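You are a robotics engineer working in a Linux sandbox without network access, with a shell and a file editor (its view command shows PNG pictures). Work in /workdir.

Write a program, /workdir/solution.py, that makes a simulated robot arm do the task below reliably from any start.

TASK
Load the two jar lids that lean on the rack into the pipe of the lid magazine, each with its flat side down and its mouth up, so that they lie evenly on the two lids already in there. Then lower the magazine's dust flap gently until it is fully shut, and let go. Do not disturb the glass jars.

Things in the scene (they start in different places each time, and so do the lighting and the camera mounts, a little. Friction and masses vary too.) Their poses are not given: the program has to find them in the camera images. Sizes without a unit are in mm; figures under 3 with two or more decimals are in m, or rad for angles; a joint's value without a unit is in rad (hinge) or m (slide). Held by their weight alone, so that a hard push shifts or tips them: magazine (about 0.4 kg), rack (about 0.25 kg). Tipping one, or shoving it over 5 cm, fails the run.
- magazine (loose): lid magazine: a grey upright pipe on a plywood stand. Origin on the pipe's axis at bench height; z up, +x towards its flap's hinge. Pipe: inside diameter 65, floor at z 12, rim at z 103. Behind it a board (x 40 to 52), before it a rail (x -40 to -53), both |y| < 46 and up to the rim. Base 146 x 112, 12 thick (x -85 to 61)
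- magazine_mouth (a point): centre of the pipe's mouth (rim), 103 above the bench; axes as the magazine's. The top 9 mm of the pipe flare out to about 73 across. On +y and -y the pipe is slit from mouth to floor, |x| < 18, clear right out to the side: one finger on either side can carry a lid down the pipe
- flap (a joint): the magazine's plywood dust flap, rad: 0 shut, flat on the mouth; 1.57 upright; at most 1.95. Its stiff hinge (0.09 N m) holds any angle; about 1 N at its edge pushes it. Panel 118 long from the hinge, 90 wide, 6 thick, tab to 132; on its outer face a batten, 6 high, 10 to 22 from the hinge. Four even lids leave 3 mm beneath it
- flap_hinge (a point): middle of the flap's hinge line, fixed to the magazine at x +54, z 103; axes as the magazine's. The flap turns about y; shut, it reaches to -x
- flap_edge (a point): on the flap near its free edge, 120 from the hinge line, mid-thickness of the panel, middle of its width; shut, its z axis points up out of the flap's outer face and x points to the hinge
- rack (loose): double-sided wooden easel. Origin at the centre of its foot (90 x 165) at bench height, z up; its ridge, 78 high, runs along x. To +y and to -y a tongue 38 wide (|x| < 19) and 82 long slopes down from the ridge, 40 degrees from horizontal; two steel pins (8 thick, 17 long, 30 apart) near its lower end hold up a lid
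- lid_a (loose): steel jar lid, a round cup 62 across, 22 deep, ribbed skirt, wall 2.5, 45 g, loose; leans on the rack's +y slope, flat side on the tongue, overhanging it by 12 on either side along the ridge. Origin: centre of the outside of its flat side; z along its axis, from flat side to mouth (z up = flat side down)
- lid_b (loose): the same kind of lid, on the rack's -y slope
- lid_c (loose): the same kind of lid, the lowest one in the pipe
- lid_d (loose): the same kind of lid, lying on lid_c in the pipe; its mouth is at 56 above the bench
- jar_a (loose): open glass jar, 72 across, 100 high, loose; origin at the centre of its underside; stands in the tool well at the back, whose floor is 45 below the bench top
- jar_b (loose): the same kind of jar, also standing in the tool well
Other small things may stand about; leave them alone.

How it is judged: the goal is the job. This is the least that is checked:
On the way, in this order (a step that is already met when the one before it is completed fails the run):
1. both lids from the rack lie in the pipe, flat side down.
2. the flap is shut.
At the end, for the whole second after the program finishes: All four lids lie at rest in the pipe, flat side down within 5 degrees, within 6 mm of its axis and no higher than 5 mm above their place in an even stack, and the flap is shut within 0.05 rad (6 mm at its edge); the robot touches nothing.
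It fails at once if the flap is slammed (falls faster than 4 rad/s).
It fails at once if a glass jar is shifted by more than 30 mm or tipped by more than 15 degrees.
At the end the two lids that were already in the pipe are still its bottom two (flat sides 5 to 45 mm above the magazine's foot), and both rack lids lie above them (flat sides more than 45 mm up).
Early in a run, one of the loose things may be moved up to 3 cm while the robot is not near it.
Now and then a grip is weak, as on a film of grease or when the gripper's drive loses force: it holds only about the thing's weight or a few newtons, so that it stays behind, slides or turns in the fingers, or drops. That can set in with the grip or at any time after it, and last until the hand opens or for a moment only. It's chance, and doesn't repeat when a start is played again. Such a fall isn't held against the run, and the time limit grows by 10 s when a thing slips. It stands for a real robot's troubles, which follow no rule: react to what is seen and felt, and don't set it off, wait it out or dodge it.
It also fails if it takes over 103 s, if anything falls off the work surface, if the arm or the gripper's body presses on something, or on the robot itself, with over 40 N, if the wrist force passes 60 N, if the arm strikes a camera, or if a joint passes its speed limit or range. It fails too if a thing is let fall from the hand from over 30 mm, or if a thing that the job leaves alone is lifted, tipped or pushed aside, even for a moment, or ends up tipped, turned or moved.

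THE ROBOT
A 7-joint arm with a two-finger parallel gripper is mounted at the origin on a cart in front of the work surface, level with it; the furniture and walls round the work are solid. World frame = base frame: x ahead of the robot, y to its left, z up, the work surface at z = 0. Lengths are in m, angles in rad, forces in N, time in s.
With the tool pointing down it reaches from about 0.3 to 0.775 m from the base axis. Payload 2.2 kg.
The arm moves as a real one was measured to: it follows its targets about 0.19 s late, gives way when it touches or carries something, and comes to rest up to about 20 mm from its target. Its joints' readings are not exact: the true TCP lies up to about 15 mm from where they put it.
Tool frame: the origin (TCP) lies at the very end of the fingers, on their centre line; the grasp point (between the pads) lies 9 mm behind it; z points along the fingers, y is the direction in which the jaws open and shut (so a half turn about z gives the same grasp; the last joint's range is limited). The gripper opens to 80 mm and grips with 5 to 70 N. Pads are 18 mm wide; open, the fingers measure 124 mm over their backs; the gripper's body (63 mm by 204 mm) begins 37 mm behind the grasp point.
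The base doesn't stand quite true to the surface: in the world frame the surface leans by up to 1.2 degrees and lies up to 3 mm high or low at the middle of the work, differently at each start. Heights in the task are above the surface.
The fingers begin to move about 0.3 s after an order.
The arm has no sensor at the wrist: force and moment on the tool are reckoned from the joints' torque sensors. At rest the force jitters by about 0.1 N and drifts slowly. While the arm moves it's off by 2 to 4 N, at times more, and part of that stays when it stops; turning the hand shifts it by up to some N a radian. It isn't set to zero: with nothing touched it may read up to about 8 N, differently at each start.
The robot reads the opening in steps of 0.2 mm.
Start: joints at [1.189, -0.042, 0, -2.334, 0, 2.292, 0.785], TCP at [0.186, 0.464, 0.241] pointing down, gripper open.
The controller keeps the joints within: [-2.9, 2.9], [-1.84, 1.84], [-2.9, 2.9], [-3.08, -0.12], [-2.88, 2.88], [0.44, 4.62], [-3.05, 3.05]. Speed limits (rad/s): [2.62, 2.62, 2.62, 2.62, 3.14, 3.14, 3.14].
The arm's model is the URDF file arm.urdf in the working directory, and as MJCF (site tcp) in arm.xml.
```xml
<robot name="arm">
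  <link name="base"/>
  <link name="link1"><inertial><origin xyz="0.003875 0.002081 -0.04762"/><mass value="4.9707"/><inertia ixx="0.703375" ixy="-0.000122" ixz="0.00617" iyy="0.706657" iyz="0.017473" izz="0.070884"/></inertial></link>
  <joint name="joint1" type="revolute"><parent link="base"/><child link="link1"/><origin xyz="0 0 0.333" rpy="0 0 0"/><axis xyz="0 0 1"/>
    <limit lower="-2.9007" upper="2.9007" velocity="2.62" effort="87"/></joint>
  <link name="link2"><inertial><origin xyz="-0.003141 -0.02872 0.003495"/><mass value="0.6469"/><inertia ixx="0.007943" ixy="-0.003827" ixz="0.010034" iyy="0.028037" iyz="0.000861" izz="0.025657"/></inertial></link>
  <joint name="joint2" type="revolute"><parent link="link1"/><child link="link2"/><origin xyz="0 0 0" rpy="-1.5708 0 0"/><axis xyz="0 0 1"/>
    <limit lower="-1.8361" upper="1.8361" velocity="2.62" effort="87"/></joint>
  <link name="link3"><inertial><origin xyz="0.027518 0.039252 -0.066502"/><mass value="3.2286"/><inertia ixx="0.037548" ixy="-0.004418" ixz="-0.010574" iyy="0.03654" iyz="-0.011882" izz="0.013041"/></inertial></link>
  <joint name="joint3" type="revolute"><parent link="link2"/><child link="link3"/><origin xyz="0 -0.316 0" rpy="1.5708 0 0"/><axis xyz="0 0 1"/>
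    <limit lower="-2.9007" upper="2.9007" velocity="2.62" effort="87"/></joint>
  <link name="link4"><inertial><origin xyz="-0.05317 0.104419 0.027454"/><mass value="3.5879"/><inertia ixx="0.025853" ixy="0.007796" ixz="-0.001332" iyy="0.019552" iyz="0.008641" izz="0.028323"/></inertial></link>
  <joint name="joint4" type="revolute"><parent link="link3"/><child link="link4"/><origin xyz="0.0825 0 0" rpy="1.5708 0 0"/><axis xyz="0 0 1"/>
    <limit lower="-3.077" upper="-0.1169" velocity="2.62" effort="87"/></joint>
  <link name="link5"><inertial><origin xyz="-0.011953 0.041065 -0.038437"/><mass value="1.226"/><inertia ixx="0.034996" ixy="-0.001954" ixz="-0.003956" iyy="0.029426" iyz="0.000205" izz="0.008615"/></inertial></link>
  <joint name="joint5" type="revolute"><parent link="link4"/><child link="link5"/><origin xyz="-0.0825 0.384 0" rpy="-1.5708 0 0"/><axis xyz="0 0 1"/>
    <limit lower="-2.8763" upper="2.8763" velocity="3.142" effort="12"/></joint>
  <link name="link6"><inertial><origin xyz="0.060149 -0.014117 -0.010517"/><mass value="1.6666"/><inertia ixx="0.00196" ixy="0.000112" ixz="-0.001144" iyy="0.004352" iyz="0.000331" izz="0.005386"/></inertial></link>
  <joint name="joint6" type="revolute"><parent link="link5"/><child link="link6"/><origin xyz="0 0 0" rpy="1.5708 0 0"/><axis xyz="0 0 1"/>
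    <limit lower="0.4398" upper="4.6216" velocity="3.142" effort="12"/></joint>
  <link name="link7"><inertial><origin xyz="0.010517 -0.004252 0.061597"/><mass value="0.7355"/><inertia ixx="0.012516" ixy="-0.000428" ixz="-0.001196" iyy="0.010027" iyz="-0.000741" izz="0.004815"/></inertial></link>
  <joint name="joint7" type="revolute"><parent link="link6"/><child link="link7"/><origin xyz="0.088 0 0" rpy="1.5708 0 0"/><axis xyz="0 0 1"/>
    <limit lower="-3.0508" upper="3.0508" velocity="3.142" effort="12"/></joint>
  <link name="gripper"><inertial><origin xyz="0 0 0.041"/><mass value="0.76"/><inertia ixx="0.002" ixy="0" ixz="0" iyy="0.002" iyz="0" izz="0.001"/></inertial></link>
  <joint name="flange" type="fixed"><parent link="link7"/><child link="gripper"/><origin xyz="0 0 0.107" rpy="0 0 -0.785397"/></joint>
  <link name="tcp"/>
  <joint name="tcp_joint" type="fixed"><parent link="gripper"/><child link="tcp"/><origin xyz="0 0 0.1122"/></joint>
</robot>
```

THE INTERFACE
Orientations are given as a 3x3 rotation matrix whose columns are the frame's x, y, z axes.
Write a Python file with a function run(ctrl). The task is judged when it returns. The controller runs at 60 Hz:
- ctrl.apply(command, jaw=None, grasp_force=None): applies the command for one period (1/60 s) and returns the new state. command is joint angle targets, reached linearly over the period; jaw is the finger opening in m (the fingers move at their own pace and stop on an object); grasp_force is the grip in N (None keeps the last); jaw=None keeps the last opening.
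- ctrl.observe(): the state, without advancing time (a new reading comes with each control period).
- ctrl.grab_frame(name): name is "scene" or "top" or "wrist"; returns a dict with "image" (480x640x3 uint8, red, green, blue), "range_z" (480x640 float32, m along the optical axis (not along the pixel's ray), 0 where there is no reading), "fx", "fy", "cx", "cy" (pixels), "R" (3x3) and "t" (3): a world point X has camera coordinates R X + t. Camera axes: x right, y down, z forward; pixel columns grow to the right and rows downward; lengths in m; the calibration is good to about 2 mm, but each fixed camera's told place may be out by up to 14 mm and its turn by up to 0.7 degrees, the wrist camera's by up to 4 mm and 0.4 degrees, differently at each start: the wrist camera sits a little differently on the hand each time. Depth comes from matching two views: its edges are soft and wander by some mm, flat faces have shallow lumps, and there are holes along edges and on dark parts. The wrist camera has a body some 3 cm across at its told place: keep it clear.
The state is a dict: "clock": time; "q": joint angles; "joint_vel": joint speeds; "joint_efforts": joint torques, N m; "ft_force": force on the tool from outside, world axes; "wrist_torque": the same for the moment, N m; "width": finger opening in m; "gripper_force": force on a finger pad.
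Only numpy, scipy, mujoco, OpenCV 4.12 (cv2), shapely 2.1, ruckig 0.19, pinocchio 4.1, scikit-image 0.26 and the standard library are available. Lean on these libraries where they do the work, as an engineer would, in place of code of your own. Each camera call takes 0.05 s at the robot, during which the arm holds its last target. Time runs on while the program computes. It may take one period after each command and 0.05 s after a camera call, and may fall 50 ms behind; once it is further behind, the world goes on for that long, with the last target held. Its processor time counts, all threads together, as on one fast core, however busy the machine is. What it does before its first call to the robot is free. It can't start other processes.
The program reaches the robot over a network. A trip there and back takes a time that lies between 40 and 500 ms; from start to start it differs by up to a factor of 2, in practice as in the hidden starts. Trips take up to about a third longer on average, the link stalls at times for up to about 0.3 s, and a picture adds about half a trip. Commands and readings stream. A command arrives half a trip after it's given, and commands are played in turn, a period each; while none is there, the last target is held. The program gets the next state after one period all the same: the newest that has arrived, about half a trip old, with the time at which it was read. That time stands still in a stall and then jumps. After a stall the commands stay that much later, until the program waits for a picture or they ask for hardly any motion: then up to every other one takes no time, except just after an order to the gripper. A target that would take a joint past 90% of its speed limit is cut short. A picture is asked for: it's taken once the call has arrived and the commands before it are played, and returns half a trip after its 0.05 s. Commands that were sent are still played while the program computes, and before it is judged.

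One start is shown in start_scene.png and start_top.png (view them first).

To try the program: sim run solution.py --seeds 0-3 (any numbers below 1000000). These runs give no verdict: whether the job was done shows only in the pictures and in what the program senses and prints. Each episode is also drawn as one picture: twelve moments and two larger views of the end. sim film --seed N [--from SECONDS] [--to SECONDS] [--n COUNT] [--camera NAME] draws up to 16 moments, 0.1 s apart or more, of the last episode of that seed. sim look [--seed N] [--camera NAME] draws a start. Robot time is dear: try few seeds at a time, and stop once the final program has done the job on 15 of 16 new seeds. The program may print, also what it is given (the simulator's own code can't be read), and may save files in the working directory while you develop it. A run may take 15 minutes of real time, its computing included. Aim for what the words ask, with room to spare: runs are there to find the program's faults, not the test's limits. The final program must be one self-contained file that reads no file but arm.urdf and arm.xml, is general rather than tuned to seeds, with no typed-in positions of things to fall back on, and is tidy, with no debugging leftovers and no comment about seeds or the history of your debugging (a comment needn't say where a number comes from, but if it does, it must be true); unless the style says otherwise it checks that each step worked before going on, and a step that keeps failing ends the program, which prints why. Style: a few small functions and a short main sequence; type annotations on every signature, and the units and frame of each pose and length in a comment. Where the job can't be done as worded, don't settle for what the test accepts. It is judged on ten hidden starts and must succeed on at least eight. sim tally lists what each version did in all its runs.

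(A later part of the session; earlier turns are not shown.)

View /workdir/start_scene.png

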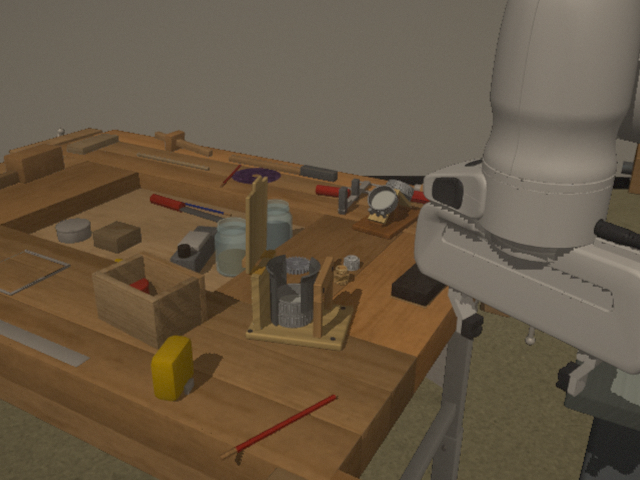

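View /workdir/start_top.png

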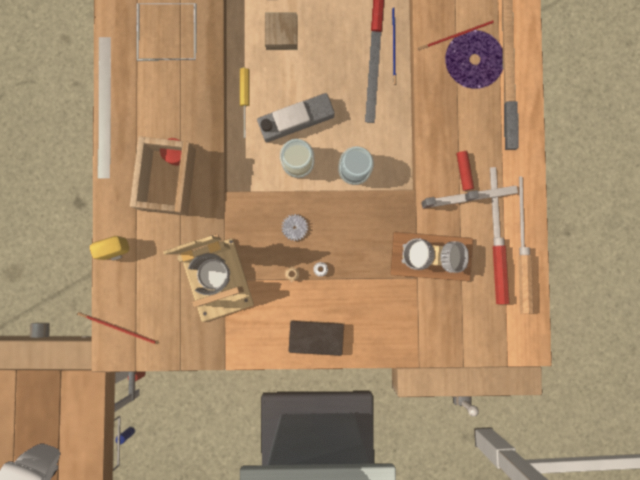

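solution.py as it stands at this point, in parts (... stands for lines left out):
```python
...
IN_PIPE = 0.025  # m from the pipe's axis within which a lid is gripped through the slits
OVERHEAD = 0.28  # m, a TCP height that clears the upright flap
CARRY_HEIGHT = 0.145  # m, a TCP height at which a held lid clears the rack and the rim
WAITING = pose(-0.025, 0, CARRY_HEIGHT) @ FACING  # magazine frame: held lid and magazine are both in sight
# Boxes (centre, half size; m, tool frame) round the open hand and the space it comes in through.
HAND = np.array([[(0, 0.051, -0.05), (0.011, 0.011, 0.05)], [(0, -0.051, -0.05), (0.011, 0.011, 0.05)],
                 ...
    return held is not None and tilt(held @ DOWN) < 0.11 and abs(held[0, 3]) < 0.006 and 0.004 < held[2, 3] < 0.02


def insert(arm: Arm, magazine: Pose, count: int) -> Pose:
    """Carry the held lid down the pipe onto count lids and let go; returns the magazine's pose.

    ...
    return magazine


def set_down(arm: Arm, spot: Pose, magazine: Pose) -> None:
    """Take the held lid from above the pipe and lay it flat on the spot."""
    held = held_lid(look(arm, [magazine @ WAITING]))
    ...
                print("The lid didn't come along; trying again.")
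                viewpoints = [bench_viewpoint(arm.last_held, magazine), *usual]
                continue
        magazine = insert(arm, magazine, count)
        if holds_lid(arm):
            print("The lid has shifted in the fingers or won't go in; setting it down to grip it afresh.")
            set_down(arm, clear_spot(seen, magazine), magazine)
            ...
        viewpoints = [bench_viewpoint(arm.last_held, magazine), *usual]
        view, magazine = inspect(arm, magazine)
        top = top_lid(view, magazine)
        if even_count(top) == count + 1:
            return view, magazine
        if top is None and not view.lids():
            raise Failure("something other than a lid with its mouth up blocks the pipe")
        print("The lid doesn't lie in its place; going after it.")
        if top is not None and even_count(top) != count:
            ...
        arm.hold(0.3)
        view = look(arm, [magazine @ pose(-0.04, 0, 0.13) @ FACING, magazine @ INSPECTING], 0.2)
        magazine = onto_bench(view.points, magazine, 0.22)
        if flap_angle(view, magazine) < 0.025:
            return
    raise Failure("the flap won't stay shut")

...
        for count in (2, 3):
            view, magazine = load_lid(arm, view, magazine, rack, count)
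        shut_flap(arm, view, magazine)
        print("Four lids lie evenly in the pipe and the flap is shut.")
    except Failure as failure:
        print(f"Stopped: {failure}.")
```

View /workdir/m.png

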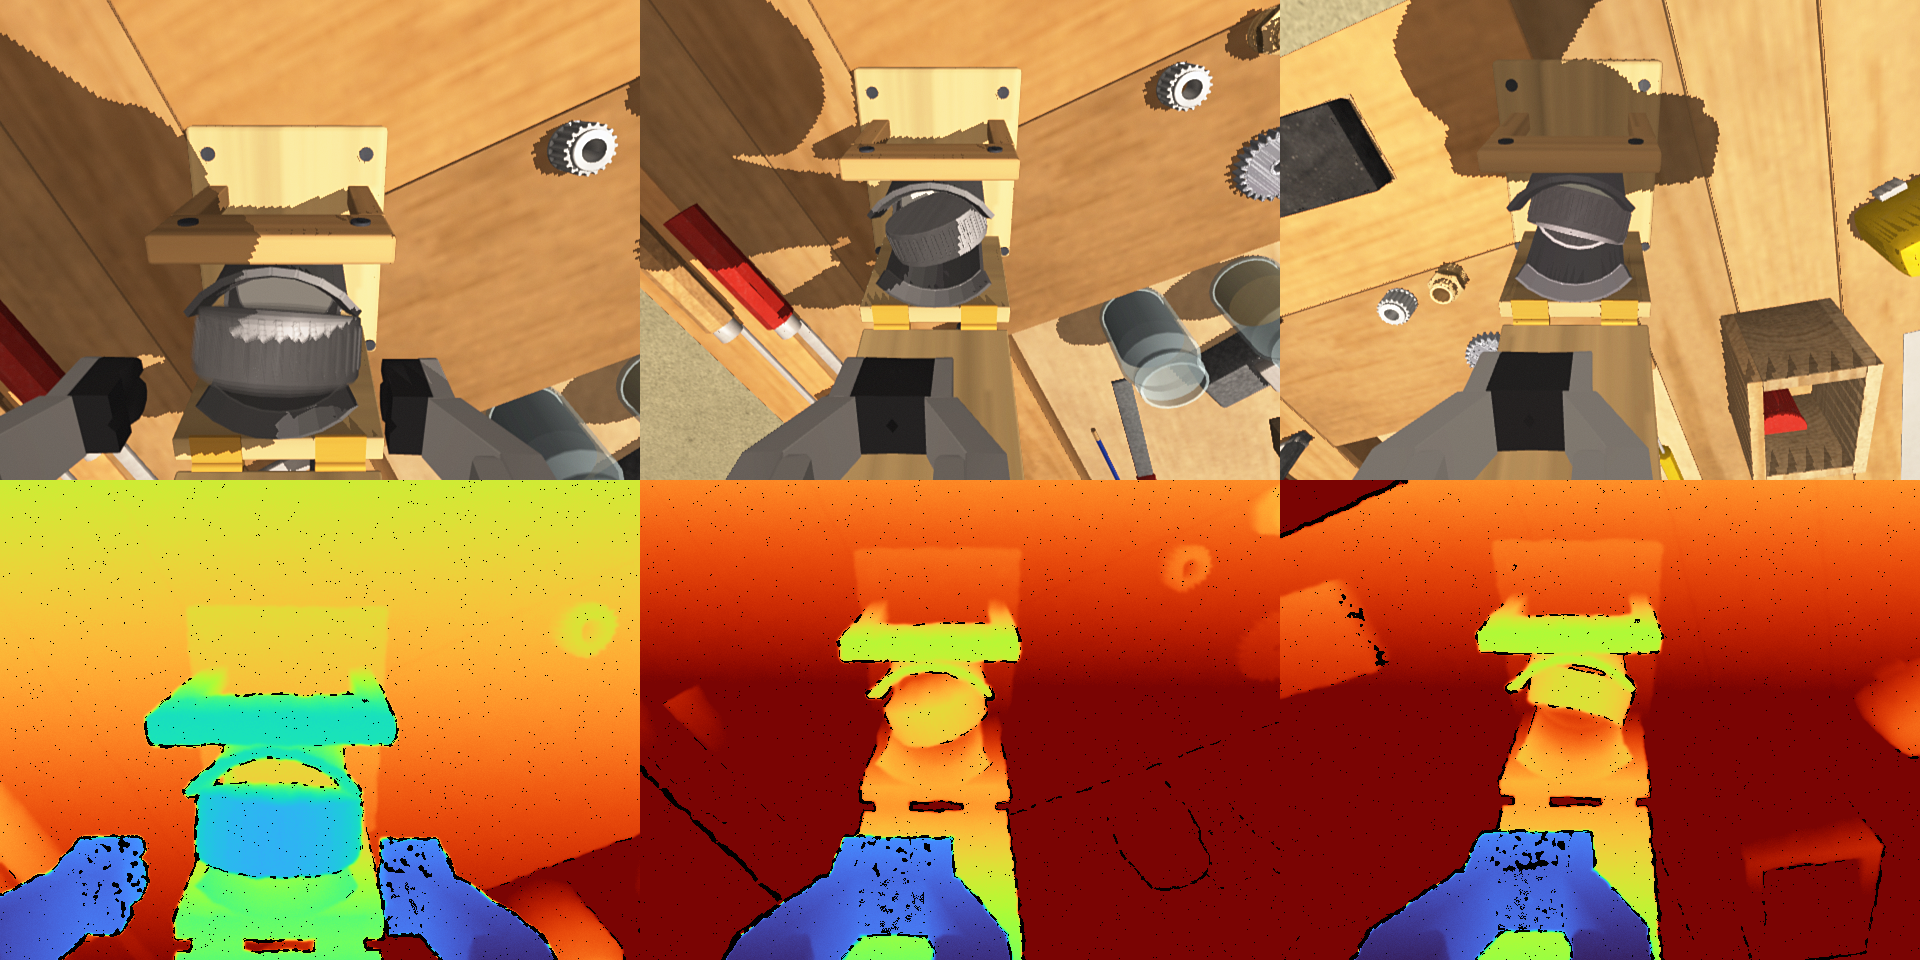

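```bash
cd /workdir; python3 - <<'E'
s=open('solution.py').read()
def rep(a,b):
    global s
    assert a in s,a
    s=s.replace(a,b)
rep("WAITING = pose(-0.025, 0, CARRY_HEIGHT) @ FACING  # magazine frame: held lid and magazine are both in sight","ABOVE_PIPE = pose(-0.002, 0, CARRY_HEIGHT) @ FACING  # magazine frame")
s=s.replace("WAITING","ABOVE_PIPE")
a=s.index("def insert(");b=s.index("def set_down(")
s=s[:a]+'''def line_up(arm: Arm, magazine: Pose) -> tuple[Pose | None, Pose]:
    """Bring the held lid just above the pipe's mouth.

    Returns the lid's pose (tool frame; None if it is lost, askew or won't line up) and the magazine's.
    """
    there = np.linalg.norm(arm.tcp[:2, 3] - magazine[:2, 3]) < 0.04
    way = [] if there else route(arm, doorway(magazine, arm.tcp[:3, 3]), magazine)
    view = look(arm, way + [magazine @ ABOVE_PIPE], 0.35)
    for _ in range(4):
        seen = find_magazine(view, magazine)
        change = (seen - magazine)[:3, 3]  # m; the lid hides much of the pipe, so a small change counts half
        magazine = pose(*-change / 2) @ seen if np.linalg.norm(change) < 0.004 else seen
        held = held_lid(view)
        if not sits_well(held):
            break
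        x, y, z = (inv(magazine) @ view.tcp @ held)[:3, 3]
        if np.hypot(x, y) < 0.0015 and z < RIM + 0.016:
            return held, magazine
        view = look(arm, [over_pipe(magazine, held, RIM + 0.01)], 0.1, 0.0008)
    return None, magazine


def insert(arm: Arm, held: Pose, magazine: Pose, count: int) -> None:
    """Carry the lid (held, tool frame) down the pipe onto count lids; let go only if it got there."""
    inside = over_pipe(magazine, held, RIM - 0.015)
    seat = over_pipe(magazine, held, seat_height(count) - 0.001)
    arm.move([inside, seat], 0.045, soft=True)
    arm.hold(0.3)
    if (inv(seat) @ arm.tcp)[2, 3] > -0.008 or not holds_lid(arm):
        arm.grip(OPEN)
    arm.move([inside, over_pipe(magazine, held, RIM + 0.02)], 0.15)


'''+s[b:]
rep('''        magazine = insert(arm, magazine, count)
''','''        held, magazine = line_up(arm, magazine)
        if held is not None:
            insert(arm, held, magazine, count)
''')
rep('''        if even_count(top) == count + 1:
''','''        if even_count(top) == count + 1:
            print(f"Lid {count + 1} lies {1000 * np.hypot(*top[:2, 3]):.1f} mm off the pipe's axis, "
                  f"{1000 * top[2, 3]:.1f} mm up, tilted {np.degrees(tilt(top)):.1f} degrees.")
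''')
rep('''        if flap_angle(view, magazine) < 0.025:
            return''','''        left = flap_angle(view, magazine)
        if left < 0.025:
            print(f"The flap is shut: {left:.3f} rad.")
            return''')
rep('''        print("Four lids lie evenly in the pipe and the flap is shut.")\n''','')
open('solution.py','w').write(s)
E
cat -n solution.py | sed -n '95,420p'; awk 'length>120{print FILENAME": "FNR}' solution.py
```

```bash
cd /workdir; cat -n solution.py | sed -n '420,$p'
```

```text
    95	# ---------------------------------------------------------------- motion
    96	
    97	DT = 1 / 60  # s
    98	JOINT_SPEED = np.array([1.1, 1.0, 1.1, 1.1, 1.5, 1.5, 2.0])  # rad/s
    99	# The arm acts as springs and dampers in its joints and at its flange, with dry friction and a steady sag.
   100	JOINT_SPRING = np.diag([40.0, 30, 50, 25, 35, 25, 10])  # N m/rad
   101	JOINT_DAMPER = np.diag([4.0, 6, 5, 5, 3, 2, 1])  # N m s/rad
   102	FLANGE_SPRING = np.diag([400.0] * 3 + [15.0] * 3)  # N/m, N m/rad
   103	FLANGE_DAMPER = np.diag([37.0] * 3 + [2.0] * 3)  # N s/m, N m s/rad
   104	FRICTION = np.array([0.77, 1.15, 0.6, 0.9, 0.74, 0.82, 0.43])  # N m
   105	SAG = np.array([0.2, -1.9, 0.15, 0.85, 0.06, 0.03, 0.05])  # N m
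   106	FLANGE_TO_TCP = 0.1122  # m
   107	OPEN = 0.08  # m between the pads
   108	
   109	
   110	class Arm:
   111	    """Streams joint targets that make up for the arm's lag, friction and sag."""
   112	
   113	    def __init__(self, ctrl: Any) -> None:
   114	        self.ctrl = ctrl
   115	        self.state = ctrl.observe()
   116	        self.wanted = deque([np.array(self.state["q"])] * 60, maxlen=60)  # joint angles, newest first
   117	        self.delay = 12.0  # periods from a command to its reading
   118	        self.trim = np.zeros(7)  # N m, integral of the tracking error
   119	        self.jaw, self.force = OPEN, 20.0  # m, N
   120	        self.camera_shift = np.zeros(3)  # m, tool frame: the wrist camera's true place less its told place
   121	        self.last_held = self.tcp[:3, 3]  # m, world: where the fingers were last open wide enough for a lid
   122	
   123	    @property
   124	    def tcp(self) -> Pose:
   125	        return kinematics(self.state["q"])[0]
   126	
   127	    def step(self, q: Array, speed: Array, acceleration: Array, soft: bool) -> None:
   128	        """One period towards q. A soft step doesn't fight what stands in the way."""
   129	        self.wanted.appendleft(q)
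   130	        if abs(self.state["joint_vel"]).max() > 0.5:
   131	            self.delay += 0.1 * (abs(np.array(self.wanted) - self.state["q"]).sum(1).argmin() - self.delay)
   132	        tcp, jacobian = kinematics(q)
   133	        jacobian[:3] += np.cross(jacobian[3:].T, -FLANGE_TO_TCP * tcp[:3, 2]).T
   134	        spring = JOINT_SPRING + jacobian.T @ FLANGE_SPRING @ jacobian
   135	        damper = JOINT_DAMPER + jacobian.T @ FLANGE_DAMPER @ jacobian
   136	        inertial = np.zeros(7)
   137	        mujoco.mj_crb(MODEL, DATA)
   138	        mujoco.mj_mulM(MODEL, DATA, inertial, acceleration)
   139	        past = min(round(self.delay), 58)
   140	        slow = abs(self.wanted[past] - self.wanted[past + 1]).max() < 0.2 * DT
   141	        error = (self.wanted[past] - self.state["q"]) * (slow and not soft)
   142	        self.trim = np.clip(self.trim + 1.2 * DT * spring @ error, -0.6 * FRICTION, 0.6 * FRICTION)
   143	        urge = np.clip(speed / 0.006, -1, 1) + np.clip(error / 0.0012, -0.9, 0.9) * (abs(speed) < 0.006)
   144	        torque = damper @ speed + inertial + FRICTION * np.clip(urge, -1, 1) + SAG + self.trim
   145	        target = np.clip(q + np.linalg.solve(spring, torque), *MODEL.jnt_range.T)
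   146	        self.state = self.ctrl.apply(target, jaw=self.jaw, grasp_force=self.force)
   147	        if self.state["width"] > 0.055:
   148	            self.last_held = self.tcp[:3, 3]
   149	
   150	    def move(self, path: Sequence[Pose], speed: float = 0.45, soft: bool = False) -> None:
   151	        """Pass through the TCP poses, rounding the corners, at no more than speed (m/s).
   152	
   153	        A soft move stops early if something pushes back.
   154	        """
   155	        knots = [self.wanted[0]]
   156	        for tcp in path:
   157	            knots += straight_line(knots[-1], tcp)
   158	        places = np.array([kinematics(q)[0][:3, 3] for q in knots])  # m, world
   159	        spans = np.maximum((abs(np.diff(knots, axis=0)) / JOINT_SPEED).max(1),
   160	                           np.linalg.norm(np.diff(places, axis=0), axis=1) / speed)  # s
   161	        times = np.r_[0, np.cumsum(np.maximum(spans, 0.02))]
   162	        clock = np.arange(-0.3, times[-1] + 0.3, DT)
   163	        angles = np.array([np.interp(clock, times, joint) for joint in np.transpose(knots)]).T
   164	        window = np.hanning(33)
   165	        angles = ndimage.convolve1d(angles, window / window.sum(), axis=0, mode="nearest")
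   166	        speeds = np.gradient(angles, DT, axis=0)
   167	        unloaded = np.array(self.state["ft_force"])  # N, world axes
   168	        for q, velocity, acceleration in zip(angles, speeds, np.gradient(speeds, DT, axis=0)):
   169	            self.step(q, velocity, acceleration, soft)
   170	            if soft and np.linalg.norm(self.state["ft_force"] - unloaded) > 10:
   171	                break
   172	
   173	    def hold(self, seconds: float, soft: bool = True) -> None:
   174	        for _ in range(round(seconds / DT)):
   175	            self.step(self.wanted[0], np.zeros(7), np.zeros(7), soft)
   176	
   177	    def settle(self, tolerance: float = 0.0008, seconds: float = 1.2) -> float:
   178	        """Wait until the TCP rests within tolerance (m) of its goal; returns the distance left (m)."""
   179	        goal = kinematics(self.wanted[0])[0][:3, 3]
   180	        self.hold(self.delay * DT - 0.05, soft=False)
   181	        for _ in range(round(seconds / DT)):
   182	            if np.linalg.norm(self.tcp[:3, 3] - goal) < tolerance and abs(self.state["joint_vel"]).max() < 0.02:
   183	                break
   184	            self.hold(DT, soft=False)
   185	        return float(np.linalg.norm(self.tcp[:3, 3] - goal))
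   186	
   187	    def grip(self, jaw: float, force: float = 40.0) -> float:
   188	        """Move the fingers towards an opening (m) until they stop; returns the opening reached (m)."""
   189	        self.jaw, self.force = jaw, force
   190	        start = width = self.state["width"]
   191	        still_since = self.state["clock"]
   192	        for _ in range(round(3 / DT)):
   193	            self.hold(DT)
   194	            if abs(self.state["width"] - width) > 0.0003:
   195	                width, still_since = self.state["width"], self.state["clock"]
   196	            stopped = abs(width - start) > 0.002 and 0.15 < self.state["clock"] - still_since
   197	            if stopped or abs(width - jaw) < 0.002:
   198	                break
   199	        return width
   200	
   201	
   202	# ---------------------------------------------------------------- shapes, as rows of point (m) and normal
   203	
   204	SPACING = 0.0015  # m between a shape's points
   205	NORMAL_WEIGHT = 0.006  # m that a unit difference in normal counts for when points are paired
   206	LID_RADIUS, LID_DEPTH = 0.031, 0.022  # m
   207	PIPE_FLOOR, RIM = 0.012, 0.103  # m, magazine frame
   208	HINGE = pose(0.054, 0, RIM)  # magazine frame
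   209	FLAP_THICKNESS = 0.006  # m
   210	
   211	
   212	def span(low: float, high: float) -> Array:
   213	    return np.linspace(low, high, max(2, round(abs(high - low) / SPACING) + 1))
   214	
   215	
   216	def box(low: Sequence[float], high: Sequence[float]) -> Array:
   217	    """The faces of a box between two corners (m)."""
   218	    faces = []
   219	    for axis in range(3):
   220	        for side, level in ((-1, low[axis]), (1, high[axis])):
   221	            grid = np.meshgrid(*[[level] if i == axis else span(low[i], high[i]) for i in range(3)])
   222	            points = np.stack(grid, -1).reshape(-1, 3)
   223	            faces.append(np.c_[points, np.tile(side * np.eye(3)[axis], (len(points), 1))])
   224	    return np.vstack(faces)
   225	
   226	
   227	def lathe(outline: Sequence[tuple[float, float]]) -> Array:
   228	    """An outline of (radius, z) in m turned about z; the solid lies to the outline's left."""
   229	    rings = []
   230	    for start, end in zip(np.array(outline), np.array(outline[1:])):
   231	        length = np.linalg.norm(end - start)
   232	        outward, downward = (end - start)[::-1] / length
   233	        for radius, z in np.linspace(start, end, len(span(0, length))):
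   234	            turn = np.linspace(0, 2 * np.pi, len(span(0, 2 * np.pi * radius)), endpoint=False)
   235	            radial, ones = np.c_[np.cos(turn), np.sin(turn)], np.ones(len(turn))
   236	            rings.append(np.c_[radius * radial, z * ones, outward * radial, -downward * ones])
   237	    return np.vstack(rings)
   238	
   239	
   240	class Shape:
   241	    """A thing's surface in its own frame."""
   242	
   243	    def __init__(self, *parts: Array) -> None:
   244	        self.points, self.normals = np.hsplit(np.vstack(parts), 2)
   245	        self.tree = cKDTree(np.c_[self.points, NORMAL_WEIGHT * self.normals])
   246	
   247	
   248	def magazine_shape() -> Shape:
   249	    pipe = lathe([(0.0355, 0.012), (0.0355, 0.094), (0.039, RIM), (0.0365, RIM), (0.0325, 0.094), (0.0325, 0.012)])
   250	    base = box((-0.085, -0.056, 0), (0.061, 0.056, 0.012))
   251	    return Shape(pipe[abs(pipe[:, 0]) > 0.018], base[base[:, 5] >= 0],
   252	                 box((0.0395, -0.046, 0.012), (0.052, 0.046, RIM)),  # board
   253	                 box((-0.053, -0.046, 0.083), (-0.040, 0.046, 0.101)),  # rail, and its two posts
   254	                 box((-0.053, -0.046, 0.012), (-0.040, -0.034, 0.083)),
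   255	                 box((-0.053, 0.034, 0.012), (-0.040, 0.046, 0.083)))
   256	
   257	
   258	MAGAZINE = magazine_shape()
   259	FLAP = box((-0.132, -0.045, 0), (0, 0.045, FLAP_THICKNESS))[:, :3]  # points, shut, hinge frame
   260	# (radius, z) in m, lid frame, as the depth camera shows a lid
   261	LID_OUTLINE = [(0, 0), (0.0303, 0), (0.0303, 0.0215), (0.0277, 0.0215), (0.0277, 0.0037), (0, 0.0037)]
   262	LID = Shape(lathe(LID_OUTLINE))
   263	LID_SKIRT = Shape(lathe(LID_OUTLINE[1:-1]))
   264	LID_FLOOR = Shape(lathe(LID_OUTLINE[:2]), lathe(LID_OUTLINE[-2:]))
   265	
   266	
   267	# ---------------------------------------------------------------- vision
   268	
   269	def unproject(frame: Frame, depth: Array, stride: int = 1) -> Array:
   270	    """A point (m, camera frame) for every stride-th pixel."""
   271	    row, column = np.mgrid[:depth.shape[0]:stride, :depth.shape[1]:stride]
   272	    rays = np.dstack([(column - frame["cx"]) / frame["fx"], (row - frame["cy"]) / frame["fy"], np.ones(row.shape)])
   273	    return rays * depth[::stride, ::stride, None]
   274	
   275	
   276	class View:
   277	    """One wrist picture as surface points (m) and normals, world frame."""
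   278	
   279	    def __init__(self, arm: Arm) -> None:
   280	        self.frame = frame = arm.ctrl.grab_frame("wrist")
   281	        arm.state = arm.ctrl.observe()
   282	        self.tcp = arm.tcp
   283	        self.camera = inv(np.r_[np.c_[frame["R"], frame["t"]], [[0, 0, 0, 1]]])
   284	        self.camera[:3, 3] += self.tcp[:3, :3] @ arm.camera_shift
   285	        depth = frame["range_z"]
   286	        weight = cv2.GaussianBlur((depth > 0).astype(np.float32), (0, 0), 1.6)
   287	        points = carry(self.camera, unproject(frame, cv2.GaussianBlur(depth, (0, 0), 1.6) / (weight + 1e-9), 2))
   288	        normals = np.cross(*np.gradient(points, axis=(0, 1)))
   289	        areas, rays = np.linalg.norm(normals, axis=2), self.camera[:3, 3] - points
   290	        facing = (rays * normals).sum(2) > 0.17 * areas * np.linalg.norm(rays, axis=2)
   291	        valid = (weight[::2, ::2] > 0.7) & facing
   292	        self.points, self.areas = points[valid], areas[valid]  # m, m^2
   293	        self.normals = normals[valid] / self.areas[:, None]
   294	        ahead = carry(inv(self.tcp), self.points)
   295	        self.scenery = (ahead[:, 2] > 0.015) & (np.linalg.norm(ahead, axis=1) < 0.45)  # near, but not the hand
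   296	
   297	    def fit(self, shape: Shape, guess: Pose, reach: float, standing: bool) -> Pose:
   298	        """Align a shape that is within about reach (m) of guess. If standing, its height and tilt are kept."""
   299	        local = carry(inv(guess), self.points)
   300	        inside = ((local > shape.points.min(0) - reach) & (local < shape.points.max(0) + reach)).all(1)
   301	        near = np.flatnonzero(inside & (local[:, 2] > (0.005 if standing else -1)))
   302	        damping = np.diag([0.5, 0.5, 1e9, 1e9, 1e9, 0.002] if standing else [0.5] * 3 + [0.002] * 3)
   303	        for scale, count in zip(np.geomspace(reach / 2, 0.0007, 12).repeat(2), [400] * 20 + [2500] * 4):
   304	            some = near[::max(1, len(near) // count)]
   305	            points, normals = carry(inv(guess), self.points[some]), self.normals[some] @ guess[:3, :3]
   306	            gap, index = shape.tree.query(np.c_[points, NORMAL_WEIGHT * normals],
   307	                                          distance_upper_bound=3 * scale + 0.003)
   308	            paired = np.isfinite(gap)
   309	            if paired.sum() < 30:
   310	                break
   311	            points, normals = points[paired], shape.normals[index[paired]]
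   312	            offset = points - shape.points[index[paired]]
   313	            size = np.linalg.norm(offset, axis=1, keepdims=True)
   314	            normals = np.where(size > SPACING, offset / (size + 1e-9), normals)  # also pulls on a face's edges
   315	            error = (offset * normals).sum(1)
   316	            rows = np.c_[normals, np.cross(points, normals)]
   317	            weighted = rows.T / (1 + (error / scale) ** 2) ** 2
   318	            step = np.linalg.solve(weighted @ rows + damping, weighted @ error)
   319	            guess = guess @ pose(*step[:3], *step[:2:-1])
   320	        return guess
   321	
   322	    def agreement(self, shape: Shape, placed: Pose) -> float:
   323	        """0 to 1: how much of the placed shape the picture confirms, against how much it sees through."""
   324	        relative = inv(self.camera) @ placed
   325	        points, normals = carry(relative, shape.points), shape.normals @ relative[:3, :3].T
   326	        points = points[(points * normals).sum(1) < -0.3 * np.linalg.norm(points, axis=1)]
   327	        frame = self.frame
   328	        pixels = np.rint(points[:, :2] / points[:, 2:] * [frame["fx"], frame["fy"]] + [frame["cx"], frame["cy"]])
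   329	        depth = ndimage.map_coordinates(frame["range_z"], pixels.T[::-1], order=0)
   330	        beyond = (depth - points[:, 2])[depth > 0]  # m
   331	        confirmed = (abs(beyond) < 0.0025).sum()
   332	        return float(confirmed / max(confirmed + (beyond > 0.0025).sum(), min(len(shape.points) / 6, 900)))
   333	
   334	    def lids(self) -> list[Pose]:
   335	        """The lids in sight that don't lie mouth down. A skirt's normals all meet on the lid's axis."""
   336	        points, normals = self.points[self.scenery], self.normals[self.scenery]
   337	        votes = np.vstack([points + 0.028 * normals, points - 0.030 * normals])  # from inside and outside
   338	        normals, areas = np.vstack([normals, normals]), np.tile(self.areas[self.scenery], 2)
   339	        corner, size = votes.min(0), 0.006  # m
   340	        cells = ((votes - corner) / size).astype(int)
   341	        tally = np.zeros(cells.max(0) + 1, np.float32)  # m^2 of surface
   342	        np.add.at(tally, tuple(cells.T), areas.astype(np.float32))
   343	        tally = ndimage.uniform_filter(tally, 2) * 8
   344	        found = []
   345	        for _ in range(9):
   346	            peak = np.unravel_index(tally.argmax(), tally.shape)
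   347	            tally[tuple(slice(max(0, i - 4), i + 5) for i in peak)] = 0
   348	            voters = np.linalg.norm(votes - corner - size * np.array(peak), axis=1) < 0.013
   349	            centre, axis = votes[voters].mean(0), np.linalg.eigh(normals[voters].T @ normals[voters])[1][:, 0]
   350	            guess = pose(*centre)
   351	            guess[:3, :3] = Rotation.align_vectors(axis * np.sign(axis[2]), [0, 0, 1])[0].as_matrix()
   352	            if all(np.linalg.norm(centre - lid[:3, 3]) > 0.04 for lid in found):
   353	                found += self.lid_at([start @ pose(z=-LID_DEPTH / 2) for start in (guess, pose(*centre))], 0.014)
   354	        return found
   355	
   356	    def lid_at(self, guesses: Sequence[Pose], reach: float) -> list[Pose]:
   357	        """The first lid that is found within about reach (m) of one of the guesses, or none."""
   358	        for guess in guesses:
   359	            lid = self.fit(LID, guess, reach, standing=False)
   360	            if self.agreement(LID_SKIRT, lid) > 0.65 and self.agreement(LID_FLOOR, lid) > 0.7:
   361	                return [lid]
   362	        return []
   363	
   364	
   365	def onto_bench(points: Array, near: Pose, radius: float) -> Pose:
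   366	    """The pose dropped and levelled onto the bench, as the points (m, world) within radius (m) of it show it."""
   367	    local = carry(inv(near), points[::5])
   368	    local = local[(np.hypot(local[:, 0], local[:, 1]) < radius) & (abs(local[:, 2]) < 0.035)]
   369	    if len(local) < 200:
   370	        raise Failure("the bench is not in sight")
   371	    rows, plane = np.c_[local[:, :2], np.ones(len(local))], np.array([0, 0, np.percentile(local[:, 2], 35)])
   372	    for tolerance in (0.008, 0.006, 0.004, 0.003, 0.003):  # m
   373	        inliers = abs(rows @ plane - local[:, 2]) < tolerance
   374	        plane = np.linalg.lstsq(rows[inliers], local[inliers, 2], rcond=None)[0]
   375	    return near @ pose(z=plane[2], pitch=-plane[0], roll=plane[1])
   376	
   377	
   378	def find_magazine(view: View, guess: Pose) -> Pose:
   379	    """The magazine's pose, from a guess that is within about 6 cm."""
   380	    guess = onto_bench(view.points, guess, 0.22)
   381	    for x, y in itertools.product((0, -0.035, 0.035), repeat=2):
   382	        magazine = view.fit(MAGAZINE, guess @ pose(x, y), 0.03, standing=True)
   383	        if view.agreement(MAGAZINE, magazine) > 0.75:
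   384	            return magazine
   385	    raise Failure("the wrist camera can't make out the magazine")
   386	
   387	
   388	def camera_shift(arm: Arm) -> Array:
   389	    """The wrist camera's true place less its told place (m, tool frame), from the faces of the open pads."""
   390	    view = View(arm)
   391	    points, normals = carry(inv(view.tcp), view.points), view.normals @ view.tcp[:3, :3]
   392	    pads = (abs(abs(points[:, 1]) - 0.043) < 0.009) & (abs(points[:, 0]) < 0.016) & (abs(points[:, 2] + 0.012) < 0.012)
   393	    side = np.median(points[pads & (normals[:, 0] > 0.9), 0])
   394	    face = np.median(points[pads & (normals[:, 1] > 0.9), 1])
   395	    back = np.median(points[pads & (normals[:, 2] < -0.9), 2])
   396	    return np.clip(np.nan_to_num([0.009 - side, -arm.state["width"] / 2 - face, -0.0175 - back]), -0.005, 0.005)
   397	
   398	
   399	def flap_angle(view: View, magazine: Pose) -> float:
   400	    """The flap's opening (rad), from whichever of its faces is in sight."""
   401	    points, normals = carry(inv(magazine @ HINGE), view.points), view.normals @ magazine[:3, :3]
   402	    radius, angle = np.hypot(points[:, 0], points[:, 2]), np.arctan2(points[:, 2], -points[:, 0])
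   403	    outward = normals[:, 0] * np.sin(angle) + normals[:, 2] * np.cos(angle)
   404	    panel = (abs(points[:, 1]) < 0.04) & (abs(radius - 0.07) < 0.044) & (points[:, 2] > 0.003) & (abs(outward) > 0.95)
   405	    if panel.sum() < 100:
   406	        raise Failure("the wrist camera can't make out the flap")
   407	    return float(np.median((angle - (outward > 0) * FLAP_THICKNESS / radius)[panel]))
   408	
   409	
   410	CELL = 0.004  # m, side of a height map's cell
   411	MAP_FRAME = pose(0.5)  # the middle of the arm's reach
   412	MAP_X, MAP_Y = np.mgrid[-0.24:0.26:CELL, -0.48:0.48:CELL] + CELL / 2  # m, cell centres from there
   413	
   414	
   415	def height_map(points: Array) -> tuple[Pose, Array]:
   416	    """The map's frame on the bench and each cell's height above it (m, NaN if unseen), from world points."""
   417	    bench = onto_bench(points, MAP_FRAME, 0.35)
   418	    local = carry(inv(bench), points)
   419	    cells = np.rint((local[:, :2] - [MAP_X[0, 0], MAP_Y[0, 0]]) / CELL).astype(int)
   420	    inside = ((cells >= 0) & (cells < MAP_X.shape)).all(1)
```

```text
   420	    inside = ((cells >= 0) & (cells < MAP_X.shape)).all(1)
   421	    heights = np.full(MAP_X.shape, np.nan, np.float32)
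   422	    np.fmax.at(heights, tuple(cells[inside].T), local[inside, 2].astype(np.float32))
   423	    return bench, heights
   424	
   425	
   426	def magazine_relief(x: Array, y: Array) -> Array:
   427	    """The magazine's height (m) at x, y (m, its frame), as seen from far above; NaN where it may vary."""
   428	    radius, y = np.hypot(x, y), abs(y)
   429	    return np.select([(x < -0.1) | (x > 0.062) | (y > 0.07), (y < 0.046) & (abs(x) > 0.04) & (x > -0.053),
   430	                      (abs(radius - 0.035) < 0.005) & (abs(x) > 0.018), radius < 0.032, (x > -0.085) & (y < 0.056)],
   431	                     [np.nan, RIM, 0.09, 0.045, 0.012])
   432	
   433	
   434	def rack_relief(x: Array, y: Array) -> Array:
   435	    """The same for the rack with its two lids."""
   436	    x, y = abs(x), abs(y)
   437	    slopes = (np.hypot(x / 0.031, (y - 0.04) / 0.029) < 1) | ((x < 0.019) & (y < 0.04))
   438	    return np.select([(x > 0.06) | (y > 0.095), slopes, (x < 0.045) & (y < 0.0825)],
   439	                     [np.nan, np.minimum(0.08, 0.092 - 0.7 * y), 0.01])
   440	
   441	
   442	def match_relief(heights: Array, relief: Callable[[Array, Array], Array]) -> Pose:
   443	    """Where the relief fits the height map best, map frame."""
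   444	    x, y = np.mgrid[-28:29, -28:29] * CELL
   445	    matches = []
   446	    for yaw in np.radians(np.arange(-90, 90, 6)):
   447	        pattern = relief(np.cos(yaw) * x + np.sin(yaw) * y, np.cos(yaw) * y - np.sin(yaw) * x).astype(np.float32)
   448	        mask = np.isfinite(pattern).astype(np.float32)
   449	        misfit = cv2.matchTemplate(heights, np.nan_to_num(pattern), cv2.TM_SQDIFF, mask=mask) / mask.sum()
   450	        cell = tuple(np.add(np.unravel_index(misfit.argmin(), misfit.shape), 28))
   451	        matches.append((misfit.min(), MAP_X[cell], MAP_Y[cell], 0, yaw))
   452	    return pose(*min(matches)[1:])
   453	
   454	
   455	def overview(arm: Arm) -> tuple[Pose, Pose]:
   456	    """Rough poses of the magazine and the rack, from the top camera."""
   457	    frame = arm.ctrl.grab_frame("top")
   458	    bench, heights = height_map((unproject(frame, frame["range_z"])[frame["range_z"] > 0] - frame["t"]) @ frame["R"])
   459	    nearest_seen = ndimage.distance_transform_edt(np.isnan(heights), return_distances=False, return_indices=True)
   460	    heights = np.clip(heights[tuple(nearest_seen)], 0, RIM)
   461	    return bench @ match_relief(heights, magazine_relief), bench @ match_relief(heights, rack_relief)
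   462	
   463	
   464	# ---------------------------------------------------------------- planning
   465	
   466	FACING = pose(yaw=np.pi) @ DOWN  # tool in the magazine's axes: fingers in the slits, camera away from the flap
   467	INSPECTING = pose(-0.025, 0, 0.215, pitch=-0.17) @ FACING  # magazine frame: the camera sees pipe and flap
   468	GRIP_HEIGHT = 0.009  # m from a lid's flat side up to the fingertips; keeps the gripper's body above the rim
   469	IN_PIPE = 0.025  # m from the pipe's axis within which a lid is gripped through the slits
   470	OVERHEAD = 0.28  # m, a TCP height that clears the upright flap
   471	CARRY_HEIGHT = 0.145  # m, a TCP height at which a held lid clears the rack and the rim
   472	ABOVE_PIPE = pose(-0.002, 0, CARRY_HEIGHT) @ FACING  # magazine frame
   473	# Boxes (centre, half size; m, tool frame) round the open hand and the space it comes in through.
   474	HAND = np.array([[(0, 0.051, -0.05), (0.011, 0.011, 0.05)], [(0, -0.051, -0.05), (0.011, 0.011, 0.05)],
   475	                 [(0, 0, -0.146), (0.032, 0.102, 0.1)], [(0.06, 0.01, -0.146), (0.032, 0.03, 0.075)],
   476	                 [(0, 0, -0.25), (0.047, 0.047, 0.14)]])
   477	
   478	
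   479	def at_height(tcp: Pose, z: float) -> Pose:
   480	    """The pose moved straight up or down to world height z (m)."""
   481	    return pose(z=z - tcp[2, 3]) @ tcp
   482	
   483	
   484	def heading(tcp: Pose) -> float:
   485	    """The direction (rad, world) of the tool's x axis, which is the side the camera is on."""
   486	    return float(np.arctan2(tcp[1, 0], tcp[0, 0]))
   487	
   488	
   489	def near_flap(points: Array, magazine: Pose) -> Array:
   490	    """For each TCP place (m, world): could the hand reach the flap from there?"""
   491	    return np.linalg.norm(carry(inv(magazine), points)[..., :2] - [0.075, 0], axis=-1) < 0.19
   492	
   493	
   494	def route(arm: Arm, goal: Pose, magazine: Pose) -> list[Pose]:
   495	    """Poses that lead to goal, over the top if the direct way passes near the flap."""
   496	    start = kinematics(arm.wanted[0])[0]
   497	    if not near_flap(np.linspace(start[:3, 3], goal[:3, 3], 20), magazine).any():
   498	        return [goal]
   499	    return [at_height(tcp, max(OVERHEAD, tcp[2, 3])) for tcp in (start, goal)] + [goal]
   500	
   501	
   502	def doorway(magazine: Pose, place: Array) -> Pose:
   503	    """The TCP pose beside the magazine, on the side of place (m, world), by which a held lid comes and goes."""
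   504	    return magazine @ pose(-0.06, np.copysign(0.17, carry(inv(magazine), place)[1]), CARRY_HEIGHT) @ FACING
   505	
   506	
   507	def clear_spot(views: Sequence[View], magazine: Pose) -> Pose:
   508	    """A frame on the bench, close to the magazine, with room for a lid and the hand."""
   509	    bench, heights = height_map(np.vstack([view.points[view.scenery] for view in views]))
   510	    bare = ndimage.binary_closing(np.isfinite(heights), iterations=2) & ~(abs(heights) > 0.005)
   511	    room = np.minimum(ndimage.distance_transform_edt(bare) * CELL,
   512	                      ndimage.distance_transform_edt(~(heights > 0.04)) * CELL - 0.075)  # m
   513	    places = carry(bench, np.dstack([MAP_X, MAP_Y, 0 * MAP_X]))
   514	    room[near_flap(places, magazine) | (abs(np.linalg.norm(places, axis=2) - 0.53) > 0.15)] = 0
   515	    merit = np.minimum(room, 0.065) - 0.05 * np.linalg.norm(places - magazine[:3, 3], axis=2)
   516	    cell = np.unravel_index(merit.argmax(), merit.shape)
   517	    if room[cell] < 0.05:
   518	        raise Failure("there is no clear patch of bench on which to grip a lid afresh")
   519	    return bench @ pose(MAP_X[cell], MAP_Y[cell])
   520	
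   521	
   522	def clearance(tcp: Pose, obstacles: Array) -> float:
   523	    """Room (m) between the open hand and the obstacle points (m, world), a few strays aside."""
   524	    beyond = abs(carry(inv(tcp), obstacles)[:, None] - HAND[:, 0]) - HAND[:, 1]
   525	    return float(np.partition(beyond.max(2).min(1), 3)[3])
   526	
   527	
   528	def grasp_pose(lid: Pose, like: Pose) -> Pose:
   529	    """The TCP pose that grips the lid along its axis, jaws turned as in like, 2 mm off centre to spare the flap."""
   530	    x_axis = inv(lid)[:3, :3] @ like[:3, 0]
   531	    return lid @ pose(z=GRIP_HEIGHT, yaw=np.arctan2(x_axis[1], x_axis[0])) @ DOWN @ pose(0.002)
   532	
   533	
   534	def choose_grasp(lid: Pose, view: View, magazine: Pose) -> Pose:
   535	    """Of the grasps round the lid, one with room for the hand, level jaws and a short way to the magazine."""
   536	    flaps = [carry(magazine @ HINGE @ pose(pitch=angle), FLAP[::40]) for angle in (1.6, 1.95)]
   537	    points = np.vstack([view.points[view.scenery][::7], *flaps])
   538	    local = carry(inv(lid), points)
   539	    on_lid = (np.hypot(local[:, 0], local[:, 1]) < LID_RADIUS + 0.004) & (abs(local[:, 2] - 0.012) < 0.014)
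   540	    obstacles = points[~on_lid & (np.linalg.norm(local, axis=1) < 0.25)]
   541	    destination = solve_joints(magazine @ pose(z=CARRY_HEIGHT) @ FACING)
   542	    options = []
   543	    for yaw in np.radians(np.arange(0, 360, 10)):
   544	        grasp = grasp_pose(lid, pose(yaw=yaw))
   545	        q = solve_joints(grasp)
   546	        if q is not None and destination is not None and -2.8 < q[6] < 2.0:
   547	            room = min(clearance(grasp, obstacles), 0.012 if tilt(lid) > 0.3 else 0.007)
   548	            options.append((1500 * room - abs(q - destination).max() - 10 * abs(grasp[2, 1]), room, yaw))
   549	    if not options or max(options)[1] < 0.002:
   550	        raise Failure("a lid lies where the hand can't get round it")
   551	    return grasp_pose(lid, pose(yaw=max(options)[2]))
   552	
   553	
   554	def over_pipe(magazine: Pose, held: Pose, z: float) -> Pose:
   555	    """The TCP pose that puts a lid (held, tool frame) on the pipe's axis, flat side at z (m, magazine frame)."""
   556	    turn = Rotation.align_vectors([0, 0, 1], FACING[:3, :3] @ held[:3, 2])[0].as_rotvec()
   557	    tcp = np.eye(4)
   558	    tcp[:3, :3] = Rotation.from_rotvec(turn * min(1, 0.05 / (np.linalg.norm(turn) + 1e-9))).as_matrix() @ FACING[:3, :3]
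   559	    tcp[:3, 3] = [0, 0, z] - tcp[:3, :3] @ held[:3, 3]
   560	    return magazine @ tcp
   561	
   562	
   563	def seat_height(count: int) -> float:
   564	    """Where the next flat side belongs (m, magazine frame) with count lids in the pipe."""
   565	    return PIPE_FLOOR + count * LID_DEPTH
   566	
   567	
   568	# ---------------------------------------------------------------- steps
   569	
   570	def look(arm: Arm, path: Sequence[Pose], speed: float = 0.45, tolerance: float = 0.004) -> View:
   571	    """Move, come to rest within tolerance (m) and take a wrist picture."""
   572	    arm.move(path, speed)
   573	    arm.settle(tolerance)
   574	    return View(arm)
   575	
   576	
   577	def holds_lid(arm: Arm) -> bool:
   578	    """Whether the closing fingers stay a lid's width apart."""
   579	    if arm.jaw == OPEN:
   580	        return False
   581	    arm.hold(0.2)
   582	    return 0.05 < arm.state["width"] < 0.07
   583	
   584	
   585	def inspect(arm: Arm, magazine: Pose) -> tuple[View, Pose]:
   586	    """Look into the magazine from above; returns the picture and the magazine's pose."""
   587	    goal = magazine @ INSPECTING
   588	    arrived = np.linalg.norm(arm.tcp[:2, 3] - goal[:2, 3]) < 0.05
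   589	    view = look(arm, [goal] if arrived else route(arm, goal, magazine))
   590	    return view, find_magazine(view, magazine)
   591	
   592	
   593	def top_lid(view: View, magazine: Pose) -> Pose | None:
   594	    """The uppermost lid in the pipe or its mouth, magazine frame."""
   595	    found = view.lid_at([magazine @ pose(z=seat_height(count)) for count in (3, 2, 1)], 0.01) or view.lids()
   596	    found = [lid for lid in (inv(magazine) @ lid for lid in found) if np.hypot(*lid[:2, 3]) < IN_PIPE]
   597	    return max(found, key=lambda lid: lid[2, 3], default=None)
   598	
   599	
   600	def even_count(top: Pose | None) -> int | None:
   601	    """How many lids the pipe holds, if its top one (magazine frame) lies evenly."""
   602	    if top is None or tilt(top) > 0.06 or np.hypot(*top[:2, 3]) > 0.0055:
   603	        return None
   604	    return next((count + 1 for count in range(4) if abs(top[2, 3] - seat_height(count)) < 0.003), None)
   605	
   606	
   607	def rack_viewpoint(rack: Pose) -> Pose:
   608	    """The TCP pose from which the camera looks straight down on the rack and into both its lids."""
   609	    return pose(*rack[:2, 3], 0.18, np.pi / 2) @ pose(-0.035, 0.017, pitch=-0.34) @ DOWN
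   610	
   611	
   612	def bench_viewpoint(place: Array, magazine: Pose) -> Pose:
   613	    """A TCP pose for a slanting look at a place (m, world); from straight above, a skirt is too thin to see."""
   614	    x, y, _ = carry(inv(magazine), place)
   615	    return magazine @ pose(min(x - 0.03, 0 if abs(y) < 0.17 else np.inf), y, -0.02) @ INSPECTING
   616	
   617	
   618	def find_lid(arm: Arm, viewpoints: Sequence[Pose], magazine: Pose) -> tuple[Pose, View]:
   619	    """Look from the TCP poses in turn for a lid outside the pipe; returns the one nearest the magazine."""
   620	    for viewpoint in viewpoints:
   621	        view = look(arm, route(arm, viewpoint, magazine))
   622	        distances = [(np.linalg.norm(lid[:2, 3] - magazine[:2, 3]), lid) for lid in view.lids()]
   623	        loose = [(distance, lid) for distance, lid in distances if distance > IN_PIPE and tilt(lid) < 1.0]
   624	        if loose:
   625	            return min(loose, key=lambda entry: entry[0])[1], view
   626	    raise Failure("no lid with its mouth up is to be found on the rack or the bench")
   627	
   628	
   629	def pick(arm: Arm, lid: Pose, grasp: Pose, magazine: Pose) -> bool:
   630	    """Grip the lid and lift it, turning it level; returns whether it came along."""
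   631	    view = look(arm, route(arm, grasp @ pose(z=-0.075), magazine) + [grasp @ pose(z=-0.05)])
   632	    found = view.lid_at([lid], 0.014)
   633	    if found:
   634	        grasp = grasp_pose(found[0], grasp)
   635	        arm.move([grasp @ pose(z=-0.03), grasp], 0.08)
   636	        if arm.settle(0.0012) < 0.004:
   637	            arm.grip(0.0)
   638	    level = pose(*grasp[:2, 3], max(CARRY_HEIGHT, grasp[2, 3] + 0.04), heading(grasp)) @ DOWN
   639	    arm.move([grasp @ pose(z=-0.03), grasp @ pose(z=-0.06), level], 0.2)
   640	    return holds_lid(arm)
   641	
   642	
   643	def held_lid(view: View) -> Pose | None:
   644	    """The lid in the fingers, tool frame, if there is one."""
   645	    guesses = [view.tcp @ pose(pitch=turn) @ DOWN @ pose(z=-GRIP_HEIGHT) for turn in (0, 0.5, -0.5)]
   646	    found = view.lid_at(guesses, 0.014)
   647	    return inv(view.tcp) @ found[0] if found else None
   648	
   649	
   650	def sits_well(held: Pose | None) -> bool:
   651	    """Whether a lid (tool frame) sits square enough in the fingers to go down the pipe."""
   652	    return held is not None and tilt(held @ DOWN) < 0.11 and abs(held[0, 3]) < 0.006 and 0.004 < held[2, 3] < 0.02
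   653	
   654	
   655	def line_up(arm: Arm, magazine: Pose) -> tuple[Pose | None, Pose]:
   656	    """Bring the held lid just above the pipe's mouth.
   657	
   658	    Returns the lid's pose (tool frame; None if it is lost, askew or won't line up) and the magazine's.
   659	    """
   660	    there = np.linalg.norm(arm.tcp[:2, 3] - magazine[:2, 3]) < 0.04
   661	    way = [] if there else route(arm, doorway(magazine, arm.tcp[:3, 3]), magazine)
   662	    view = look(arm, way + [magazine @ ABOVE_PIPE], 0.35)
   663	    for _ in range(4):
   664	        seen = find_magazine(view, magazine)
   665	        change = (seen - magazine)[:3, 3]  # m; the lid hides much of the pipe, so a small change counts half
   666	        magazine = pose(*-change / 2) @ seen if np.linalg.norm(change) < 0.004 else seen
   667	        held = held_lid(view)
   668	        if not sits_well(held):
   669	            break
   670	        x, y, z = (inv(magazine) @ view.tcp @ held)[:3, 3]
   671	        if np.hypot(x, y) < 0.0015 and z < RIM + 0.016:
   672	            return held, magazine
   673	        view = look(arm, [over_pipe(magazine, held, RIM + 0.01)], 0.1, 0.0008)
   674	    return None, magazine
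   675	
   676	
   677	def insert(arm: Arm, held: Pose, magazine: Pose, count: int) -> None:
   678	    """Carry the lid (held, tool frame) down the pipe onto count lids; let go only if it got there."""
   679	    inside = over_pipe(magazine, held, RIM - 0.015)
   680	    seat = over_pipe(magazine, held, seat_height(count) - 0.001)
   681	    arm.move([inside, seat], 0.045, soft=True)
   682	    arm.hold(0.3)
   683	    if (inv(seat) @ arm.tcp)[2, 3] > -0.008 or not holds_lid(arm):
   684	        arm.grip(OPEN)
   685	    arm.move([inside, over_pipe(magazine, held, RIM + 0.02)], 0.15)
   686	
   687	
   688	def set_down(arm: Arm, spot: Pose, magazine: Pose) -> None:
   689	    """Take the held lid from above the pipe and lay it flat on the spot."""
   690	    held = held_lid(look(arm, [magazine @ ABOVE_PIPE]))
   691	    centre = 0.0 if held is None else (held @ pose(z=LID_DEPTH / 2))[2, 3]  # m beyond the fingertips
   692	    landing = spot @ pose(z=max(LID_DEPTH / 2 + centre, GRIP_HEIGHT), yaw=np.pi / 2) @ DOWN
   693	    arm.move([doorway(magazine, spot[:3, 3]), at_height(landing, CARRY_HEIGHT), landing @ pose(z=-0.035)], 0.35)
   694	    arm.move([landing @ pose(z=-0.025)], 0.05)
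   695	    arm.force = 8.0  # N: lets the lid swing flat as it lands
   696	    arm.move([landing], 0.05, soft=True)
   697	    arm.hold(0.3)
   698	    arm.grip(OPEN)
   699	    arm.move([landing @ pose(z=-0.06)], 0.2)
   700	
   701	
   702	def pull_out(arm: Arm, lid: Pose, magazine: Pose) -> None:
   703	    """Grip a lid that sticks in the pipe (magazine frame) through the slits and lift it clear."""
   704	    x, y, z = (lid @ pose(z=LID_DEPTH / 2))[:3, 3]
   705	    grasp = magazine @ pose(np.clip(x, -0.006, 0.006), y, max(z - 0.003, seat_height(2) + GRIP_HEIGHT)) @ FACING
   706	    above = at_height(grasp, max(CARRY_HEIGHT + 0.01, z + 0.05))
   707	    arm.jaw = OPEN
   708	    arm.move([above])
   709	    arm.settle()
   710	    arm.move([grasp], 0.06, soft=True)
   711	    arm.grip(0.0)
   712	    arm.move([above], 0.06, soft=True)
   713	
   714	
   715	def load_lid(arm: Arm, view: View, magazine: Pose, rack: Pose, count: int) -> tuple[View, Pose]:
   716	    """Add a lid to the count in the pipe; takes and returns a look into the magazine and its pose."""
   717	    between = np.linspace(rack[:3, 3], magazine[:3, 3], 4)  # m, world
   718	    usual = [rack_viewpoint(rack)] + [bench_viewpoint(place, magazine) for place in between]
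   719	    viewpoints, seen = usual, [view]
   720	    for _ in range(5):
   721	        if not holds_lid(arm):
   722	            arm.jaw = OPEN
   723	            lid, survey = find_lid(arm, viewpoints, magazine)
   724	            seen = [view, survey]
   725	            if not pick(arm, lid, choose_grasp(lid, survey, magazine), magazine):
   726	                print("The lid didn't come along; trying again.")
   727	                viewpoints = [bench_viewpoint(arm.last_held, magazine), *usual]
   728	                continue
   729	        held, magazine = line_up(arm, magazine)
   730	        if held is not None:
   731	            insert(arm, held, magazine, count)
   732	        if holds_lid(arm):
   733	            print("The lid has shifted in the fingers or won't go in; setting it down to grip it afresh.")
   734	            set_down(arm, clear_spot(seen, magazine), magazine)
   735	            viewpoints = [bench_viewpoint(arm.last_held, magazine), *usual]
   736	            continue
   737	        viewpoints = [bench_viewpoint(arm.last_held, magazine), *usual]
   738	        view, magazine = inspect(arm, magazine)
   739	        top = top_lid(view, magazine)
   740	        if even_count(top) == count + 1:
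   741	            print(f"Lid {count + 1} lies {1000 * np.hypot(*top[:2, 3]):.1f} mm off the pipe's axis, "
   742	                  f"{1000 * top[2, 3]:.1f} mm up, tilted {np.degrees(tilt(top)):.1f} degrees.")
   743	            return view, magazine
   744	        if top is None and not view.lids():
   745	            raise Failure("something other than a lid with its mouth up blocks the pipe")
   746	        print("The lid doesn't lie in its place; going after it.")
   747	        if top is not None and even_count(top) != count:
   748	            pull_out(arm, top, magazine)
   749	    raise Failure("a lid still isn't in its place after five tries")
   750	
   751	
   752	def flap_pusher(magazine: Pose, angle: float) -> Pose:
   753	    """The TCP pose at which the shut fingers, leaning a little, touch the flap's outer face at that angle (rad)."""
   754	    lean, radius, tab = 0.17, 0.105, 0.132  # rad; m from the hinge to the fingertips and to the tab's end
   755	    behind_tab = (tab - radius) * max(0, np.sin(angle + lean - np.pi / 2))  # m
   756	    contact = (HINGE @ pose(pitch=angle) @ pose(-radius, 0, FLAP_THICKNESS))[:3, 3]
   757	    return magazine @ pose(*contact, pitch=-lean) @ pose(0.009 + behind_tab) @ FACING
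   758	
   759	
   760	def shut_flap(arm: Arm, view: View, magazine: Pose) -> None:
   761	    """Push the flap round its hinge with the shut fingers until it lies on the mouth, and draw back."""
   762	    arm.jaw = 0.0
   763	    for press in (0.03, 0.05, 0.08):  # rad beyond shut; the arm gives way
   764	        angle = flap_angle(view, magazine) + 0.15
   765	        start = flap_pusher(magazine, angle)
   766	        above = pose(z=0.06) @ start
   767	        arm.move([at_height(arm.tcp, above[2, 3]), above, start], 0.25)
   768	        arm.settle(0.003)
   769	        arc = [flap_pusher(magazine, a) for a in np.arange(angle, 0.15, -0.15)]
   770	        arm.move(arc, 0.08, soft=True)
   771	        arm.move([flap_pusher(magazine, -press)], 0.03, soft=True)
   772	        arm.hold(0.3)
   773	        view = look(arm, [magazine @ pose(-0.04, 0, 0.13) @ FACING, magazine @ INSPECTING], 0.2)
   774	        magazine = onto_bench(view.points, magazine, 0.22)
   775	        left = flap_angle(view, magazine)
   776	        if left < 0.025:
   777	            print(f"The flap is shut: {left:.3f} rad.")
   778	            return
   779	    raise Failure("the flap won't stay shut")
   780	
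   781	
   782	def run(ctrl: Any) -> None:
   783	    arm = Arm(ctrl)
   784	    try:
   785	        arm.camera_shift = camera_shift(arm)
   786	        magazine, rack = overview(arm)
   787	        view, magazine = inspect(arm, magazine)
   788	        if even_count(top_lid(view, magazine)) != 2:
   789	            raise Failure("the pipe doesn't show two even lids to begin with")
   790	        for count in (2, 3):
   791	            view, magazine = load_lid(arm, view, magazine, rack, count)
   792	        shut_flap(arm, view, magazine)
   793	    except Failure as failure:
   794	        print(f"Stopped: {failure}.")
```

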